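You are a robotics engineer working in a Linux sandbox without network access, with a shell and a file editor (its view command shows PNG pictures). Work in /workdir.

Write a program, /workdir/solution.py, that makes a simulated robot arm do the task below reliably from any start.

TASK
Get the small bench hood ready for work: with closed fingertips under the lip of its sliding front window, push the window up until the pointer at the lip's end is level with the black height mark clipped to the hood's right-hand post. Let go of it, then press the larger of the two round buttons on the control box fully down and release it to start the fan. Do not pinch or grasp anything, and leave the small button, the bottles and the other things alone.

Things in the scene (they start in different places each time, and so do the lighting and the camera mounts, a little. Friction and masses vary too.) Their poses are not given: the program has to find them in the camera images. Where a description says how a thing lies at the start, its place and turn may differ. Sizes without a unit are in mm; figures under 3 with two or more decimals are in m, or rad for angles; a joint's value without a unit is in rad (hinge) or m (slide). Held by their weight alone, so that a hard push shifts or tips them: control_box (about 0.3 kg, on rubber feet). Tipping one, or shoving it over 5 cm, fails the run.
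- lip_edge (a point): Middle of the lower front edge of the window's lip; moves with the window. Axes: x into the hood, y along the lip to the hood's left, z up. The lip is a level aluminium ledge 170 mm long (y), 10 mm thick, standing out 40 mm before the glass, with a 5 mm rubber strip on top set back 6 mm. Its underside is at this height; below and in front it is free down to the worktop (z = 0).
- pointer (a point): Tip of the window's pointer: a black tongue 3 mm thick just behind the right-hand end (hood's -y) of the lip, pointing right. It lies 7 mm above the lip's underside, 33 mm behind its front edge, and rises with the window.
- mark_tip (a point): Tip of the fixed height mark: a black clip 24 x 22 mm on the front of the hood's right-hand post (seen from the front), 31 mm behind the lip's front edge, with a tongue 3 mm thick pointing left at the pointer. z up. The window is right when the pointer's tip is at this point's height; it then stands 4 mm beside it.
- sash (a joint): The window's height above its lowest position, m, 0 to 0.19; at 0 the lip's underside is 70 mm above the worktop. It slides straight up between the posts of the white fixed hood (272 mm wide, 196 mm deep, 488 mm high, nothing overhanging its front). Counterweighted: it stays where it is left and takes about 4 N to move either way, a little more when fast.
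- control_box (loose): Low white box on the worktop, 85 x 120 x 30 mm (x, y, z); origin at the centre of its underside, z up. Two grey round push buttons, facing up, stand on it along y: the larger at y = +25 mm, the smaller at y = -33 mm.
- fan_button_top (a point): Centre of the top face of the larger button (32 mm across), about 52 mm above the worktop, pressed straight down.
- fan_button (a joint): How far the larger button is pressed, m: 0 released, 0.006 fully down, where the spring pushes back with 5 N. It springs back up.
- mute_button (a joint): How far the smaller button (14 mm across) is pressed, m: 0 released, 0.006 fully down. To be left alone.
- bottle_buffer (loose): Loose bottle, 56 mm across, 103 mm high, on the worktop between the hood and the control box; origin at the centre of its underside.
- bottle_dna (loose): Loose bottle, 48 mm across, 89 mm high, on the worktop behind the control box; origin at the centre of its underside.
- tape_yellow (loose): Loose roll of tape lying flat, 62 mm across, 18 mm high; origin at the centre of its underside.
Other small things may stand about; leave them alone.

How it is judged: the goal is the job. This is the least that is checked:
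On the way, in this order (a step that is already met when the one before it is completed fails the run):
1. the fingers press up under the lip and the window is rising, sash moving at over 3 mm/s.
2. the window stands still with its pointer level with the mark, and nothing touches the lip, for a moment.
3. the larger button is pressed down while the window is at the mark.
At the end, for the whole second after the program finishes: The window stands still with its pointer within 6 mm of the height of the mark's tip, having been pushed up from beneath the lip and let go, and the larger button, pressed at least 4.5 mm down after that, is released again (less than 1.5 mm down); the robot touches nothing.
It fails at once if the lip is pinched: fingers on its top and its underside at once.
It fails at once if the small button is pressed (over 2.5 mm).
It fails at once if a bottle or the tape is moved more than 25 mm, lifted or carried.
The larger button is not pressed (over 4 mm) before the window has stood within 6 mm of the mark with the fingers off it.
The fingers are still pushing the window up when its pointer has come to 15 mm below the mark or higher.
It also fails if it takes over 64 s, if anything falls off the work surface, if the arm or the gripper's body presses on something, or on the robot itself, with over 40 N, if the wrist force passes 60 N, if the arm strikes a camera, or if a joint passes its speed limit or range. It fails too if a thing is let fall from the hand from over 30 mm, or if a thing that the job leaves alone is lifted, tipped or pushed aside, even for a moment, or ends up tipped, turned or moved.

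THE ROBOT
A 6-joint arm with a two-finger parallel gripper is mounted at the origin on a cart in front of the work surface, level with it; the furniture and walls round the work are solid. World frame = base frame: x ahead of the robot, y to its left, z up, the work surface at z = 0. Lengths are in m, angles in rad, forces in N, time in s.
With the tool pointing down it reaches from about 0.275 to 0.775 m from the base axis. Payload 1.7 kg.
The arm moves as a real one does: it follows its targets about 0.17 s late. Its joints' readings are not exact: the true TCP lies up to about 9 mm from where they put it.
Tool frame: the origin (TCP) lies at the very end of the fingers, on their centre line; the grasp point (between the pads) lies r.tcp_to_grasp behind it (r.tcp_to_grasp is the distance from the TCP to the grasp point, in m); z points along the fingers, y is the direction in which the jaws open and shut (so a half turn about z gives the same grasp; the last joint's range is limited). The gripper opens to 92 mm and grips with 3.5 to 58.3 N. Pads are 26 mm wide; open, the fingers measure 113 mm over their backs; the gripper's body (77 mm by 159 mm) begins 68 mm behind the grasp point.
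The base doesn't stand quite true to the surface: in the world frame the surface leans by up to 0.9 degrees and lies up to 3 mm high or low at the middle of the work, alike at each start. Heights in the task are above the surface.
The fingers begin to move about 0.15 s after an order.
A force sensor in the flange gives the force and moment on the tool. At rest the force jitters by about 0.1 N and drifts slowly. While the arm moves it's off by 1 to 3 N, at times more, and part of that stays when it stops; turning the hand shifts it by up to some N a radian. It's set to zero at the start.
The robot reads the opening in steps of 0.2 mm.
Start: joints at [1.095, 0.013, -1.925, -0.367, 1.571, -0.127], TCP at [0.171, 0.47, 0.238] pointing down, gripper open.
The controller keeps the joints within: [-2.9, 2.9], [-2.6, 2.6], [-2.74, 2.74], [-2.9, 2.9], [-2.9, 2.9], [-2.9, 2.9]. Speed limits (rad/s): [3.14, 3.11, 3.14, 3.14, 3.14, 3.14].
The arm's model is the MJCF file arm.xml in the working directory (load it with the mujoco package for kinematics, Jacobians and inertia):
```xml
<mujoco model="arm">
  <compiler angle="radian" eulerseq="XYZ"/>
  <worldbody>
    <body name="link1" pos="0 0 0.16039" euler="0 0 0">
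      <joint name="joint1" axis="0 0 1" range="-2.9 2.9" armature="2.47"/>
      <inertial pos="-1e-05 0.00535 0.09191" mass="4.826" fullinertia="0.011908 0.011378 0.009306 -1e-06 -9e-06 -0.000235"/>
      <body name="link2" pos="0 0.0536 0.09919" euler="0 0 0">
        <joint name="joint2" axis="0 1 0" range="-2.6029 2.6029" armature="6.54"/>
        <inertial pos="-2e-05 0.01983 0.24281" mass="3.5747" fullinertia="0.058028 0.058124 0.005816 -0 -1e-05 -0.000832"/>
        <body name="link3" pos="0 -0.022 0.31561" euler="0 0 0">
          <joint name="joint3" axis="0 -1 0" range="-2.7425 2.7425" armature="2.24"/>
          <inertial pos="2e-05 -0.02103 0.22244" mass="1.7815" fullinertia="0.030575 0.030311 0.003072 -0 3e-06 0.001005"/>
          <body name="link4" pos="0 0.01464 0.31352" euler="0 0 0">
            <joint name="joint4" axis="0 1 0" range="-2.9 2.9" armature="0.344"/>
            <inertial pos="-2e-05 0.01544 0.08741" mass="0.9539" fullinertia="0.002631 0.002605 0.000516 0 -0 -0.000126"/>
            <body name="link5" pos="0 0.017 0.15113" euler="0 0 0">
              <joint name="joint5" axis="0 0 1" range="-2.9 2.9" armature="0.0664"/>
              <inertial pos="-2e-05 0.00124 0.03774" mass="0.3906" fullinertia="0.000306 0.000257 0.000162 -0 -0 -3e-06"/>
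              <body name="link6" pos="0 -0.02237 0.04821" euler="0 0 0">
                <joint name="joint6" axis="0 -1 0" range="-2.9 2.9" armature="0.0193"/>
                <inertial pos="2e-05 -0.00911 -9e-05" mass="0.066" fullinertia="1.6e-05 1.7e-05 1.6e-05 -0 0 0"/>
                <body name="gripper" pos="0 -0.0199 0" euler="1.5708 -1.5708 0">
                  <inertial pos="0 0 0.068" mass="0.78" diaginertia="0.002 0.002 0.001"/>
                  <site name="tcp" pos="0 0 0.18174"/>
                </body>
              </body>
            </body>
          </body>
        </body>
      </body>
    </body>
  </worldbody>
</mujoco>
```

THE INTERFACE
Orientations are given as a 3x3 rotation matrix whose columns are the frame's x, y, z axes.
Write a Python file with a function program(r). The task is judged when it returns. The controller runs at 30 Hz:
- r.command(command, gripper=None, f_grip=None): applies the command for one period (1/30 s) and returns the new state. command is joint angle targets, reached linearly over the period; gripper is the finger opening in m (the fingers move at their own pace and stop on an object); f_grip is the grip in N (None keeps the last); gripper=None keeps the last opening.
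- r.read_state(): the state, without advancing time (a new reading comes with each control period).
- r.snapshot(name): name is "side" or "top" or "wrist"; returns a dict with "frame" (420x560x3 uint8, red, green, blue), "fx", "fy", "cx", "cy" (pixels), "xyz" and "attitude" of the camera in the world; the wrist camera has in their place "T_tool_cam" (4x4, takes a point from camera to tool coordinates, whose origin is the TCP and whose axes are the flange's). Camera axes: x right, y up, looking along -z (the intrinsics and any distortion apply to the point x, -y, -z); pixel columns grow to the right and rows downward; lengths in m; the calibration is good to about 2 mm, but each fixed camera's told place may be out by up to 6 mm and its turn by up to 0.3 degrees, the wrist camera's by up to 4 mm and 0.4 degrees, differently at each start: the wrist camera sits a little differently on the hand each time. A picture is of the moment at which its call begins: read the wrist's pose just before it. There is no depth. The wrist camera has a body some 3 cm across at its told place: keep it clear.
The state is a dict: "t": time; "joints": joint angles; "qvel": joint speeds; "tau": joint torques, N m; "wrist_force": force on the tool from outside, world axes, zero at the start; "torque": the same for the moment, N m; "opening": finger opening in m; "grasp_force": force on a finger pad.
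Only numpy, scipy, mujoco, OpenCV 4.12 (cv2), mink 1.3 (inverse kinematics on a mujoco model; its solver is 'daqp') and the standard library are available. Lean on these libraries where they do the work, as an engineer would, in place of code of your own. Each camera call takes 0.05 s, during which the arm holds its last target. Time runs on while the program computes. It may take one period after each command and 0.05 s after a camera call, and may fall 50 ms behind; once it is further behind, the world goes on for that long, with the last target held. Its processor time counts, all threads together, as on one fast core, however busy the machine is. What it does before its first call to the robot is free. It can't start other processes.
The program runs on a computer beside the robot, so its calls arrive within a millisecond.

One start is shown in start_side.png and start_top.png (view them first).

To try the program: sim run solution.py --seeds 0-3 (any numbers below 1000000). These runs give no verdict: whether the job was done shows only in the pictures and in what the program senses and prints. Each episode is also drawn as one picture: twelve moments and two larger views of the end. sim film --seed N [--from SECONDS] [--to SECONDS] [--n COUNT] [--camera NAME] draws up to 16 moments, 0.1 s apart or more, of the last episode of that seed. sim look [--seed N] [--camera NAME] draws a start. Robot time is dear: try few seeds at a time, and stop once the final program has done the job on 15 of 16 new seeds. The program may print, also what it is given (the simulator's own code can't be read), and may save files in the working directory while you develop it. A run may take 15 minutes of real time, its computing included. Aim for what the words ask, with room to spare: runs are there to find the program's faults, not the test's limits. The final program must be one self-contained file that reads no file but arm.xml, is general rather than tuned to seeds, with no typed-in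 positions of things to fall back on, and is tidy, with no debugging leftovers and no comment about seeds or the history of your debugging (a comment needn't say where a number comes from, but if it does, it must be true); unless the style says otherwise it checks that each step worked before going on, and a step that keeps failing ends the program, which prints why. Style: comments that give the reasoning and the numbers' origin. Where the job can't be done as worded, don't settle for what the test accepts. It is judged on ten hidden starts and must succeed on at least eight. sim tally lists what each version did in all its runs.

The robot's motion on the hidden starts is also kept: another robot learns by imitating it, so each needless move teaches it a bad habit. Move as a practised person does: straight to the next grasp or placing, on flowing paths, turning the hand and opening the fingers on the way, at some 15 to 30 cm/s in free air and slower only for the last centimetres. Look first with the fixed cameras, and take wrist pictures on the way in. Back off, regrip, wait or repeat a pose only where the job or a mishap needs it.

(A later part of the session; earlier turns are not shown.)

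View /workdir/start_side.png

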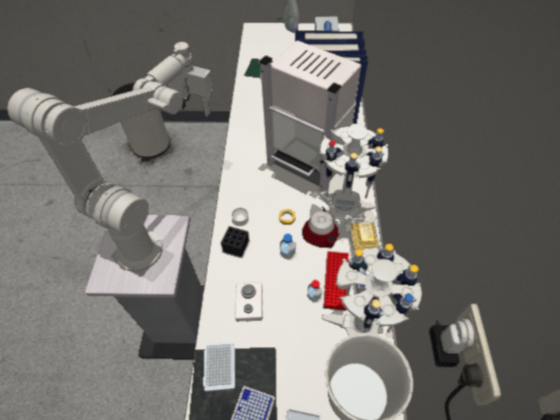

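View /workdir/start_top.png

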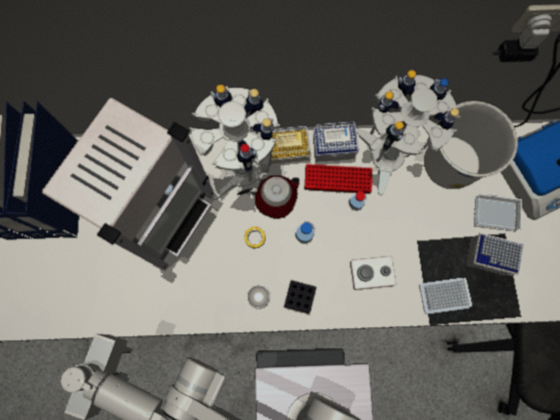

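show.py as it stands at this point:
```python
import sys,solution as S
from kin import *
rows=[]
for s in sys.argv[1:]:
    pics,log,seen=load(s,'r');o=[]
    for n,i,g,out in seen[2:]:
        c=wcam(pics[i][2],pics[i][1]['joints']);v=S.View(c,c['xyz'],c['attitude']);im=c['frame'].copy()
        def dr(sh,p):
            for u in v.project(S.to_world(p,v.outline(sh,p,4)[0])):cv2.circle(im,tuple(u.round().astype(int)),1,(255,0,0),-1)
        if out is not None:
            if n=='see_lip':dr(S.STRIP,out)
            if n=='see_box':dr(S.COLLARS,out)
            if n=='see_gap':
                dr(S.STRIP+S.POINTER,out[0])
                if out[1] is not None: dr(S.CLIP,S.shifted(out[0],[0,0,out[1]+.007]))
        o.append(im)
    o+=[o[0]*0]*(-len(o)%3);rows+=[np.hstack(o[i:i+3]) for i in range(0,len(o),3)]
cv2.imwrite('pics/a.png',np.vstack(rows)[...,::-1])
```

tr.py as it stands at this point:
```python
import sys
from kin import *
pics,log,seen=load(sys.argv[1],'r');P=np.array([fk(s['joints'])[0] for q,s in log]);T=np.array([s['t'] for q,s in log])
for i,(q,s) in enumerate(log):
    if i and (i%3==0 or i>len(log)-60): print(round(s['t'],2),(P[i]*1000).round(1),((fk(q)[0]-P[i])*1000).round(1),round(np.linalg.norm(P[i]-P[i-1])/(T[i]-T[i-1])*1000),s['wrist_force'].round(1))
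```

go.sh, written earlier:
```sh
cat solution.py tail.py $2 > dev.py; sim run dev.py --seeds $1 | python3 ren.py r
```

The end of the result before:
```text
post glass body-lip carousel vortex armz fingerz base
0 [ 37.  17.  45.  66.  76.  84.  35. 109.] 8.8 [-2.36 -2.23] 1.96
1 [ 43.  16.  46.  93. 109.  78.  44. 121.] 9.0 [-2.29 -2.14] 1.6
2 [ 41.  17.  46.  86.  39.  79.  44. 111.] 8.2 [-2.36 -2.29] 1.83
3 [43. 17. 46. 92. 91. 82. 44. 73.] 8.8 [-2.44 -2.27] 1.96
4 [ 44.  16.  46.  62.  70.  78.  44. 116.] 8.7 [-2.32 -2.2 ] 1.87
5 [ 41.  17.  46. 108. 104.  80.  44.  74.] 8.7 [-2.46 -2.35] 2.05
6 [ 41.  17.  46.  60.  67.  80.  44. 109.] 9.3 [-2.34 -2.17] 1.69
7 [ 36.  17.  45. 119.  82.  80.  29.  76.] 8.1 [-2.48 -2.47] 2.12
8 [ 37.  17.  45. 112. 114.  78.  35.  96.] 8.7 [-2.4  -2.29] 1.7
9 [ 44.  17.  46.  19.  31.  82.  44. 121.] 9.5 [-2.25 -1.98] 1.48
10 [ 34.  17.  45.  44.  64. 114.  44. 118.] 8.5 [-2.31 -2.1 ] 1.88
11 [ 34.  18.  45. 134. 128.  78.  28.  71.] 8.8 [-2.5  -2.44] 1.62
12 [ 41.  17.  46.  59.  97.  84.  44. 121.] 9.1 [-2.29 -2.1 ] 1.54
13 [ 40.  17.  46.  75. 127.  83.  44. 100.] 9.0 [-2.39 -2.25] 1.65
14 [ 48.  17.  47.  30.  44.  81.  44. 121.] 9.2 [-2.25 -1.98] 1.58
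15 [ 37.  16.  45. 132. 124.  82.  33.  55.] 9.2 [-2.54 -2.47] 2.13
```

```bash
cd /workdir; bash go.sh 0; python3 show.py 0; python3 tr.py 0
```

View /workdir/pics/a.png

```text
seed 0: ran (16.12 s, 0.11 s of it while the program computed)
  peaks (forces smoothed over 0.04 s; joint_speed as a share of its limit): {'wrist_N': 24.89, 'joint_speed': 0.63}
  printed:
    0.05 find_hood [[0.5047, 0.3031, 0.084, 0.9199], 0.13]
    0.05 find_box [0.492, -0.0613, 0.03, 0.2552]
    1.88 see_lip [0.5078, 0.304, 0.0767, 0.9304]
    Trying again: the window does not give way.
    5.12 see_lip [0.5074, 0.305, 0.1295, 0.9413]
    5.12 see_gap [[0.5074, 0.305, 0.1299, 0.9415], None]
    5.71 see_lip [0.5069, 0.3043, 0.1298, 0.9374]
    6.53 see_gap [[0.5073, 0.304, 0.1299, 0.9366], None]
    6.61 see_gap [[0.5072, 0.304, 0.1294, 0.937], None]
    6.69 see_gap [[0.5073, 0.304, 0.131, 0.9373], None]
    6.78 see_gap [[0.5072, 0.304, 0.1361, 0.9371], None]
    6.86 see_gap [[0.5071, 0.3041, 0.1426, 0.936], None]
    6.94 see_gap [[0.5072, 0.304, 0.1489, 0.9398], None]
    7.03 see_gap [[0.507, 0.3042, 0.1561, 0.9384], None]
    7.11 see_gap [[0.507, 0.3042, 0.1606, 0.9387], 0.0482]
    Trying again: the window does not give way.
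    8.69 see_lip [0.5069, 0.3055, 0.1956, 0.95]
    8.69 see_gap [[0.5069, 0.3055, 0.1959, 0.9498], 0.0123]
    9.38 see_lip [0.5061, 0.3044, 0.196, 0.9413]
    10.06 see_gap [[0.5066, 0.3041, 0.1961, 0.9406], 0.0119]
    10.14 see_gap [[0.5065, 0.3041, 0.196, 0.9395], 0.0119]
    10.59 see_gap [[0.5064, 0.3042, 0.2014, 0.9373], 0.0063]
    11.07 see_gap [[0.5064, 0.3042, 0.2078, 0.9375], -0.0005]
    11.39 see_gap [[0.5064, 0.3042, 0.2079, 0.9409], -0.0005]
    12.81 see_box [0.4935, -0.0643, 0.0319, 0.2493]
    Stopped: the hand bumped into something.
seed 0 drawn, picture: /workdir/pics/film_18_0.png
1 run
0.34 [170.7 469.5 237.9] [ 3.  -4.2  0.1] 6 [-0.5  0.3  0. ]
0.44 [171.9 467.3 237.8] [  7.8 -10.9   0.1] 40 [-0.7  0.2 -0.1]
0.54 [176.4 460.9 237.5] [ 13.1 -18.1   0.1] 97 [-1.3  0.4 -1. ]
0.64 [184.3 450.  237.4] [ 19.1 -24.9  -0.4] 152 [-0.7  1.6  0.6]
0.74 [195.9 434.9 237.1] [ 24.8 -29.8  -1.4] 209 [-2.   0.4 -0.3]
0.84 [211.  416.7 236.2] [ 28.2 -30.4  -2.6] 247 [-0.7 -0.4  0.2]
0.94 [228.3 397.8 234.8] [ 30.5 -29.1  -3.9] 259 [-0.8 -1.2 -0.1]
1.04 [247.2 379.7 232.8] [ 32.3 -27.1  -5.5] 262 [-0.6  0.9  1.2]
1.14 [267.2 362.9 229.8] [ 34.  -24.8  -7.2] 262 [0.1 0.6 0.6]
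1.24 [288.2 347.7 227.4] [ 35.3 -22.2 -10.6] 259 [-1.1  0.7  0.9]
1.34 [310.3 334.3 224. ] [ 36.1 -19.6 -14.3] 260 [-0.3  0.   0.1]
1.44 [332.8 322.5 217.9] [ 36.5 -16.9 -16.7] 261 [ 0.8 -1.   1.2]
1.54 [355.1 312.  209.3] [ 37.  -14.  -18.3] 259 [-0.   0.4  1. ]
1.64 [377.1 303.1 199. ] [ 37.  -11.5 -20.1] 258 [ 1.9 -0.2  2.9]
1.74 [399.7 296.1 188.7] [ 34.9 -10.5 -23.9] 258 [2.2 0.3 1.6]
1.84 [421.5 290.  176.4] [ 31.6  -9.8 -28. ] 256 [ 0.9 -0.2  1.6]
1.99 [448.3 281.6 153.3] [ 25.4  -6.6 -28.8] 220 [ 1.8 -0.2  1.1]
2.09 [463.8 278.5 140.8] [ 22.6  -5.3 -35.1] 215 [ 1.2 -0.1  2.7]
2.19 [478.8 275.7 122.2] [ 17.8  -2.  -33.9] 248 [ 1.1 -1.   2.9]
2.29 [490.1 274.4 102.1] [ 14.7   1.5 -28.7] 218 [ 1.7 -0.1  3.1]
2.39 [499.4 275.1  85.1] [ 11.8   4.1 -23.6] 182 [ 0.8 -1.5  2.4]
2.49 [506.8 277.4  71.2] [  9.    5.4 -18. ] 148 [ 0.6 -1.7  2. ]
2.59 [512.4 280.6  60.4] [  6.9   5.8 -12.9] 113 [ 0.8 -1.   3.3]
2.69 [516.5 284.   52.9] [ 5.  5. -9.] 82 [ 0.4 -1.5  3.4]
2.79 [519.4 287.   48. ] [ 3.1  3.3 -5.5] 56 [ 1.1 -0.8  3.6]
2.89 [521.3 288.9  45.1] [ 1.8  2.2 -2.6] 32 [ 1.1 -1.9  4.2]
2.99 [522.6 289.8  43.9] [2.5 3.9 1.3] 17 [ 1.  -1.2  3.9]
3.09 [524.9 290.5  45.3] [2.3 6.1 2.7] 32 [ 1.8 -0.8  4.3]
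3.19 [526.4 292.7  45.6] [1.3 4.5 6.8] 31 [ 1.3 -2.1  3.6]
3.29 [527.4 295.   48.9] [ 0.8  2.9 12.2] 42 [ 0.9 -1.2  3.8]
3.39 [527.9 297.   55.2] [ 1.   1.8 17.2] 66 [ -3.4 -12.2   0.5]
3.49 [528.2 297.6  63.5] [ 1.3  2.  20.2] 94 [ -2.7 -14.3  -2.2]
3.59 [528.7 298.3  73.8] [ 1.5  2.1 21.3] 106 [ -6.4 -16.8  -2.2]
3.69 [529.1 299.1  84.9] [ 1.6  2.2 21.6] 113 [-11.3 -20.7  -1.9]
3.79 [529.5 299.9  96.4] [ 0.6  0.6 14. ] 114 [-10.8 -21.1  -0.7]
3.89 [529.6 300.2 104.5] [-3.6 -5.3  5.9] 63 [ -2.1 -11.2  -0.3]
3.99 [527.6 299.1 108.7] [ -9.4 -14.6   2. ] 53 [ 0.6 -0.6  4.6]
4.09 [521.7 291.9 110.5] [-14.6 -22.3   1.2] 116 [ 0.9 -1.3  5.2]
4.19 [512.7 279.6 110.4] [-16.6 -24.9   3. ] 168 [ 0.9 -2.4  4.9]
4.29 [502.2 265.3 112.4] [-15.  -22.4   3. ] 177 [ 0.2 -1.8  4.9]
4.39 [492.5 252.5 114.5] [-12.2 -18.8   2.9] 154 [-0.2 -1.2  4.4]
4.49 [484.8 241.9 117.2] [ -9.5 -14.9   1.9] 123 [ 1.  -1.3  4.7]
4.59 [478.9 233.8 119.8] [ -7.  -11.5   0.6] 94 [ 0.9 -1.6  4. ]
4.69 [474.6 227.9 121.9] [-4.7 -8.4 -0.7] 67 [ 0.5 -1.8  4.8]
4.79 [471.7 224.1 123.6] [-2.6 -5.5 -2. ] 43 [ 0.3 -1.5  3.8]
4.89 [470.2 221.6 123.9] [-1.1 -3.1 -2.3] 24 [ 1.  -1.1  3.9]
4.99 [469.5 220.2 122.9] [-0.4 -1.6 -1.3] 18 [ 1.1 -1.4  3.9]
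5.09 [469.2 219.4 121.7] [-0.1 -0.8 -0.1] 11 [ 0.9 -1.2  3.9]
5.24 [469.1 218.9 121.3] [2.4 3.  0.1] 2 [ 0.5 -1.7  4.5]
5.34 [469.9 218.8 121.5] [ 7.4 11.  -0.8] 24 [ 0.1 -1.6  4.1]
5.44 [475.3 223.7 123.2] [11.3 18.9 -4.5] 98 [ 0.3 -2.7  5. ]
5.54 [483.1 234.  121.7] [14.5 23.6 -6.8] 146 [ 0.7 -1.8  4.3]
5.64 [493.1 247.2 119.1] [13.6 22.9 -8.7] 174 [-0.1 -1.5  4.4]
5.79 [507.2 265.9 112.2] [ 8.  15.9 -7.6] 155 [ 1.5 -1.8  4.8]
5.89 [513.2 274.6 107.9] [ 7.5 14.5 -8. ] 111 [ 0.8 -2.9  5.2]
5.99 [519.2 282.6 103.6] [ 4.1 10.3 -6.5] 103 [ 1.4 -0.4  5.1]
6.09 [522.9 287.9  98.9] [ 1.9  7.  -3.3] 69 [ 1.  -1.1  3.6]
6.19 [524.9 291.4  96.3] [ 0.5  4.4 -0.6] 37 [ 0.9 -2.4  4.8]
6.29 [525.6 293.6  95.5] [1.6 4.5 3.4] 21 [ 0.4 -2.4  4.6]
6.39 [526.2 296.   97. ] [2.8 4.6 5.3] 32 [ 0.8 -2.4  4.9]
6.49 [527.1 298.8  98.9] [2.2 2.3 7.9] 41 [ 0.1 -1.8  4.4]
6.69 [528.9 301.4 107.4] [ 1.2  0.8 14.3] 42 [ 3.4 -6.   0.1]
6.94 [529.8 302.8 126.4] [ 1.4  0.8 15.5] 85 [ -5.  -15.1   0.1]
7.19 [530.3 303.7 143.5] [ 0.9 -0.1 17.7] 63 [-12.6 -19.   -0.3]
7.29 [530.2 303.8 151.9] [ 0.9 -0.2 22.5] 90 [-15.5 -21.6  -2.1]
7.39 [530.  303.8 163.6] [-0.6 -2.6 10.8] 124 [-14.  -20.    0.2]
7.49 [529.5 303.4 172.8] [-5.4 -9.4  1.6] 71 [ 2.9 -3.2  1.9]
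7.59 [526.3 300.2 175.2] [-11.1 -18.4  -0.6] 71 [ 1.  -1.2  5.2]
7.69 [519.4 290.6 175. ] [-16.1 -25.    0.2] 138 [ 0.3 -1.3  5.8]
7.79 [509.4 276.9 174.8] [-17.1 -26.2   1.4] 182 [ 0.5 -1.3  5.6]
7.89 [498.6 261.7 175.3] [-15.4 -23.6   1.9] 183 [ 0.9 -1.6  5.8]
7.99 [488.7 248.  176.3] [-13.  -19.9   1.9] 161 [-0.8 -3.   5.4]
8.09 [480.4 236.6 177.5] [-10.3 -16.1   1.6] 132 [ 0.1 -1.5  6.1]
8.19 [473.7 227.4 178.6] [ -7.5 -12.3   1.1] 103 [ 0.2 -2.1  5.8]
8.29 [468.8 220.7 179.9] [-4.7 -8.3  0.2] 76 [ 0.3 -2.5  5.8]
8.39 [465.8 215.9 181. ] [-2.1 -4.2 -0.9] 48 [-0.4 -2.5  6.1]
8.49 [464.5 213.4 180.9] [-0.8 -1.7 -0.8] 20 [ 0.6 -2.2  5.6]
8.59 [464.1 212.5 180.6] [-0.4 -0.8 -0.5] 7 [ 0.5 -1.9  5.3]
8.69 [463.9 212.2 180.4] [-0.2 -0.4 -0.2] 4 [ 0.2 -2.   5.5]
8.84 [463.8 212.  180.1] [3.7 4.9 0.1] 3 [ 0.3 -1.9  5.7]
8.94 [465.6 212.6 178.3] [ 8.7 13.6  1.7] 40 [-1.1 -3.3  5.2]
9.04 [471.1 219.4 178.5] [13.6 21.1  0.6] 109 [-0.6 -3.1  5.6]
9.14 [479.7 230.8 178.9] [16.8 25.9 -2. ] 160 [ 0.8 -2.4  5.8]
9.24 [490.8 245.6 181.2] [15.5 24.9 -7.4] 193 [ 0.3 -1.8  5.4]
9.34 [501.7 260.3 180.9] [ 12.6  21.2 -10.5] 175 [ 1.7 -1.5  5.4]
9.49 [513.8 277.4 174.1] [ 8.2 14.9 -8.2] 116 [ 0.3 -1.9  4.9]
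9.59 [519.4 285.3 171.6] [ 5.6 10.9 -7.7] 98 [ 0.8 -2.4  6.4]
9.69 [524.1 291.4 168.1] [ 2.6  7.2 -5.5] 76 [ 0.7 -2.8  5.3]
9.79 [526.6 295.  165.1] [ 0.4  4.2 -2.8] 43 [-0.2 -2.3  5.5]
9.89 [527.4 297.1 163.3] [0.9 3.6 1.8] 22 [-0.5 -3.   6. ]
9.99 [527.7 299.  164. ] [2.1 3.8 4.8] 26 [-0.6 -2.9  5.6]
10.14 [529.  302.3 166.9] [1.4 1.5 7.2] 34 [ 0.7 -1.5  5.2]
10.29 [530.5 303.7 173.3] [-0.1  0.1  5.5] 44 [-0.2 -2.2  3.3]
10.39 [530.6 303.8 176.2] [-0.1 -0.   2.6] 30 [-4.4 -4.1  0.3]
10.49 [530.6 303.8 178.3] [-0.1 -0.   0.5] 16 [-4.7 -4.   1.1]
10.59 [530.6 303.8 178.6] [-0.1 -0.   0.2] 1 [-4.4 -3.7  1.9]
10.74 [530.5 303.8 178.7] [-0.1 -0.   6.1] 1 [-5.1 -4.1  0.9]
10.84 [530.4 303.8 180.8] [0.  0.  4.2] 33 [-3.9 -3.8  0.6]
10.94 [530.5 303.8 184.3] [-0.1 -0.   0.7] 29 [-5.1 -4.6  0.6]
11.04 [530.5 303.8 185.2] [-0.1 -0.  -0.3] 3 [-5.5 -4.6  0.8]
11.19 [530.5 303.8 185.2] [-2.1 -2.8 -2.3] 1 [-5.3 -4.5  1.3]
11.29 [529.5 303.7 184.8] [ -6.5 -10.9  -3. ] 22 [-0.3 -2.2  4.8]
11.39 [525.  299.3 183.1] [ -9.5 -19.8   2.1] 93 [ 0.4 -1.7  5.5]
11.54 [516.1 283.8 183.8] [-11.8 -33.1  12.1] 126 [ 0.6 -1.6  4.7]
11.64 [509.5 265.5 186.5] [-10.4 -36.3  16.7] 224 [ 0.2 -2.6  6.3]
11.74 [503.2 244.  195.5] [ -7.5 -35.9  13.8] 243 [ 0.6 -4.1  5.1]
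11.84 [499.3 222.7 204.4] [ -6.2 -35.7   9.9] 229 [ 0.1 -2.9  4.9]
11.94 [496.5 201.6 211.4] [ -5.3 -36.    7. ] 221 [ 1.8 -1.6  4. ]
12.04 [493.2 180.4 215.5] [ -3.5 -36.5   5.8] 217 [ 0.4 -1.   3.4]
12.14 [491.  159.  218.8] [ -2.4 -37.2   4.2] 218 [ 1.8 -1.3  2.7]
12.24 [489.8 137.2 221.6] [ -2.1 -38.1   1.4] 221 [1.1 0.4 3.3]
12.34 [488.7 114.9 222.8] [ -1.7 -39.   -1.5] 225 [1.3 0.4 3.3]
12.44 [487.8  92.  222.1] [ -1.3 -39.6  -4.7] 230 [0.6 1.  2.8]
12.54 [487.   68.8 219.7] [ -0.9 -39.6  -9. ] 235 [1.6 0.6 1.9]
12.64 [486.9  45.5 217. ] [ -1.  -38.6 -16.9] 234 [1.  0.5 2.2]
12.74 [486.9  22.7 209.6] [ -1.2 -35.4 -25.8] 241 [ 1.5 -0.2  2.1]
12.89 [486.4  -6.5 188. ] [ -0.6 -21.7 -31.6] 244 [ 1.2 -1.5 -0.1]
12.93 [486.6 -11.  183.1] [ -0.7 -21.2 -39.7] 199 [ 2.1 -1.3 -0.1]
12.96 [487.2 -15.2 178.3] [ -1.2 -18.7 -42. ] 192 [ 1.8 -0.8  1.8]
12.99 [488.2 -19.2 172.8] [ -2.  -15.9 -43.3] 208 [ 1.3 -1.3  1.3]
13.03 [488.8 -22.9 165.9] [ -2.5 -13.4 -42.9] 234 [ 1.7 -1.9  1.2]
13.06 [489.  -25.9 158. ] [ -2.5 -11.2 -41.1] 256 [ 2.3 -0.3  1.3]
13.09 [488.6 -28.4 149.5] [ -1.9  -9.5 -38.5] 266 [ 1.9 -0.2 -0.6]
13.12 [488.1 -30.3 141.2] [ -1.3  -8.2 -35.7] 256 [ 1.  -0.9  0.8]
13.16 [487.8 -31.9 133.4] [ -0.8  -7.1 -33.1] 239 [ 2.  -0.2  0.1]
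13.19 [487.6 -33.2 126.3] [ -0.5  -6.1 -30.9] 216 [ 1.8 -0.2  0.2]
13.22 [487.6 -34.3 119.8] [ -0.4  -5.3 -29.1] 197 [ 1.2 -1.1 -0.4]
13.26 [487.7 -35.2 113.9] [ -0.4  -4.6 -27.5] 180 [ 1.  -0.5 -0.8]
13.29 [487.9 -36.  108.4] [ -0.5  -4.  -26. ] 166 [ 1.6 -0.9 -0.8]
13.32 [488.1 -36.6 103.3] [ -0.7  -3.5 -24.6] 155 [ 1.1 -1.1  0.1]
13.36 [488.2 -37.   98.5] [ -0.9  -3.  -23.2] 146 [ 2.  -0.5 -0.1]
13.39 [488.3 -37.4  93.9] [ -1.   -2.7 -21.7] 137 [ 1.8 -0.5 -0.1]
13.43 [488.4 -37.6  89.7] [ -1.   -2.5 -20.2] 128 [1.3 0.8 0.2]
13.46 [488.4 -37.8  85.7] [ -1.   -2.3 -18.5] 120 [0.9 0.1 0.4]
13.49 [488.3 -37.9  82. ] [ -1.   -2.2 -16.8] 110 [ 0.4  0.1 -0.3]
13.53 [488.3 -38.   78.6] [ -1.   -2.1 -15.3] 101 [ 1.   0.6 -0.1]
13.56 [488.3 -38.   75.6] [ -0.9  -2.1 -13.3] 92 [ 1.3 -0.6 -0.6]
13.59 [488.2 -38.1  72.9] [ -0.9  -2.  -11.5] 81 [ 2.1 -0.8 -0.6]
13.62 [488.2 -38.2  70.5] [ -0.9  -1.9 -10.1] 72 [ 1.5 -1.2 -1. ]
13.66 [488.1 -38.4  68.3] [-0.8 -1.7 -8.4] 64 [ 1.4 -1.  -0.5]
13.69 [488.1 -38.6  66.5] [-0.7 -1.5 -7. ] 56 [ 1.9 -0.   0.1]
13.72 [488.  -38.8  64.9] [-0.7 -1.3 -5.8] 48 [ 1.5 -0.2 -0.7]
13.76 [487.9 -39.   63.6] [-0.6 -1.1 -4.8] 40 [ 2.1 -0.3 -0.7]
13.79 [487.8 -39.1  62.5] [-0.5 -0.9 -4.2] 33 [ 1.5 -0.6 -0. ]
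13.82 [487.8 -39.3  61.6] [-0.5 -0.7 -3.7] 26 [ 1.4 -0.3 -0.2]
13.86 [487.8 -39.5  61. ] [-0.5 -0.6 -3.5] 21 [ 1.2 -0.2  0.3]
13.89 [487.8 -39.6  60.4] [-0.5 -0.5 -3.3] 18 [1.4 0.5 0.2]
13.93 [487.8 -39.7  59.9] [-0.5 -0.4 -3.2] 16 [ 1.  -0.3  0.5]
13.96 [487.8 -39.8  59.4] [-0.5 -0.3 -3.1] 15 [0.  0.1 0.9]
13.99 [487.8 -39.9  58.9] [-0.5 -0.2 -3. ] 16 [0.7 0.2 0.9]
14.03 [487.8 -39.9  58.4] [-0.4 -0.1 -2.9] 15 [ 1.   0.1 -0. ]
14.06 [487.7 -40.   57.8] [-0.4 -0.1 -2.7] 16 [1.  0.7 0.2]
14.09 [487.7 -40.   57.3] [-0.3 -0.1 -2.6] 15 [0.8 0.1 0.2]
14.12 [487.6 -40.   56.8] [-0.3 -0.1 -2.5] 16 [1.1 0.3 0.1]
14.16 [487.6 -40.   56.3] [-0.2 -0.1 -2.4] 15 [1.3 0.2 0.2]
14.19 [487.5 -40.1  55.8] [-0.2 -0.  -2.3] 14 [ 1.3 -0.4  0.3]
14.22 [487.5 -40.1  55.3] [-0.1 -0.  -2.2] 15 [1.1 0.3 1. ]
14.26 [487.6 -40.1  54.9] [-0.2 -0.  -2.2] 11 [0.1 0.2 1.5]
14.29 [487.6 -40.1  54.6] [-0.2 -0.  -2.3] 11 [0.2 0.6 1.8]
14.32 [487.6 -40.1  54.2] [-0.2 -0.  -2.2] 12 [0.4 0.3 1.9]
14.36 [487.6 -40.1  53.8] [-0.3 -0.  -2.3] 12 [0.1 0.1 2.1]
14.39 [487.6 -40.1  53.4] [-0.3 -0.  -2.2] 13 [0.1 0.  2.5]
14.43 [487.6 -40.1  52.9] [-0.2 -0.  -2.2] 12 [ 0.1 -0.1  2.6]
14.46 [487.6 -40.1  52.6] [-0.3 -0.  -2.3] 12 [ 0.2 -0.3  2.8]
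14.49 [487.6 -40.1  52.2] [-0.3 -0.  -2.3] 12 [0.3 0.1 3.3]
14.53 [487.6 -40.1  51.8] [-0.3  0.  -2.3] 12 [-0.   0.2  3.9]
14.56 [487.6 -40.1  51.3] [-0.3 -0.  -2.2] 13 [-0.3 -0.2  3.7]
14.59 [487.6 -40.1  50.9] [-0.3 -0.  -2.2] 12 [-0.1  0.3  3.4]
14.62 [487.7 -40.1  50.6] [-0.3 -0.  -2.2] 12 [-0.2 -0.2  3.6]
14.66 [487.7 -40.1  50.2] [-0.3 -0.  -2.3] 12 [-0.3  0.3  3.7]
14.69 [487.7 -40.1  49.7] [-0.3 -0.  -2.2] 12 [-0.1  0.6  3.9]
14.72 [487.7 -40.1  49.4] [-0.3 -0.  -2.3] 12 [-0.4  0.4  4.3]
14.76 [487.8 -40.1  49.1] [-0.4  0.  -2.4] 9 [-2.5  1.2  9.4]
14.79 [487.9 -40.1  48.9] [-0.6  0.  -1.8] 7 [-9.1  2.8 16.4]
14.82 [488.  -40.1  48.7] [-0.7  0.  -0.7] 5 [-13.4   4.   23. ]
```

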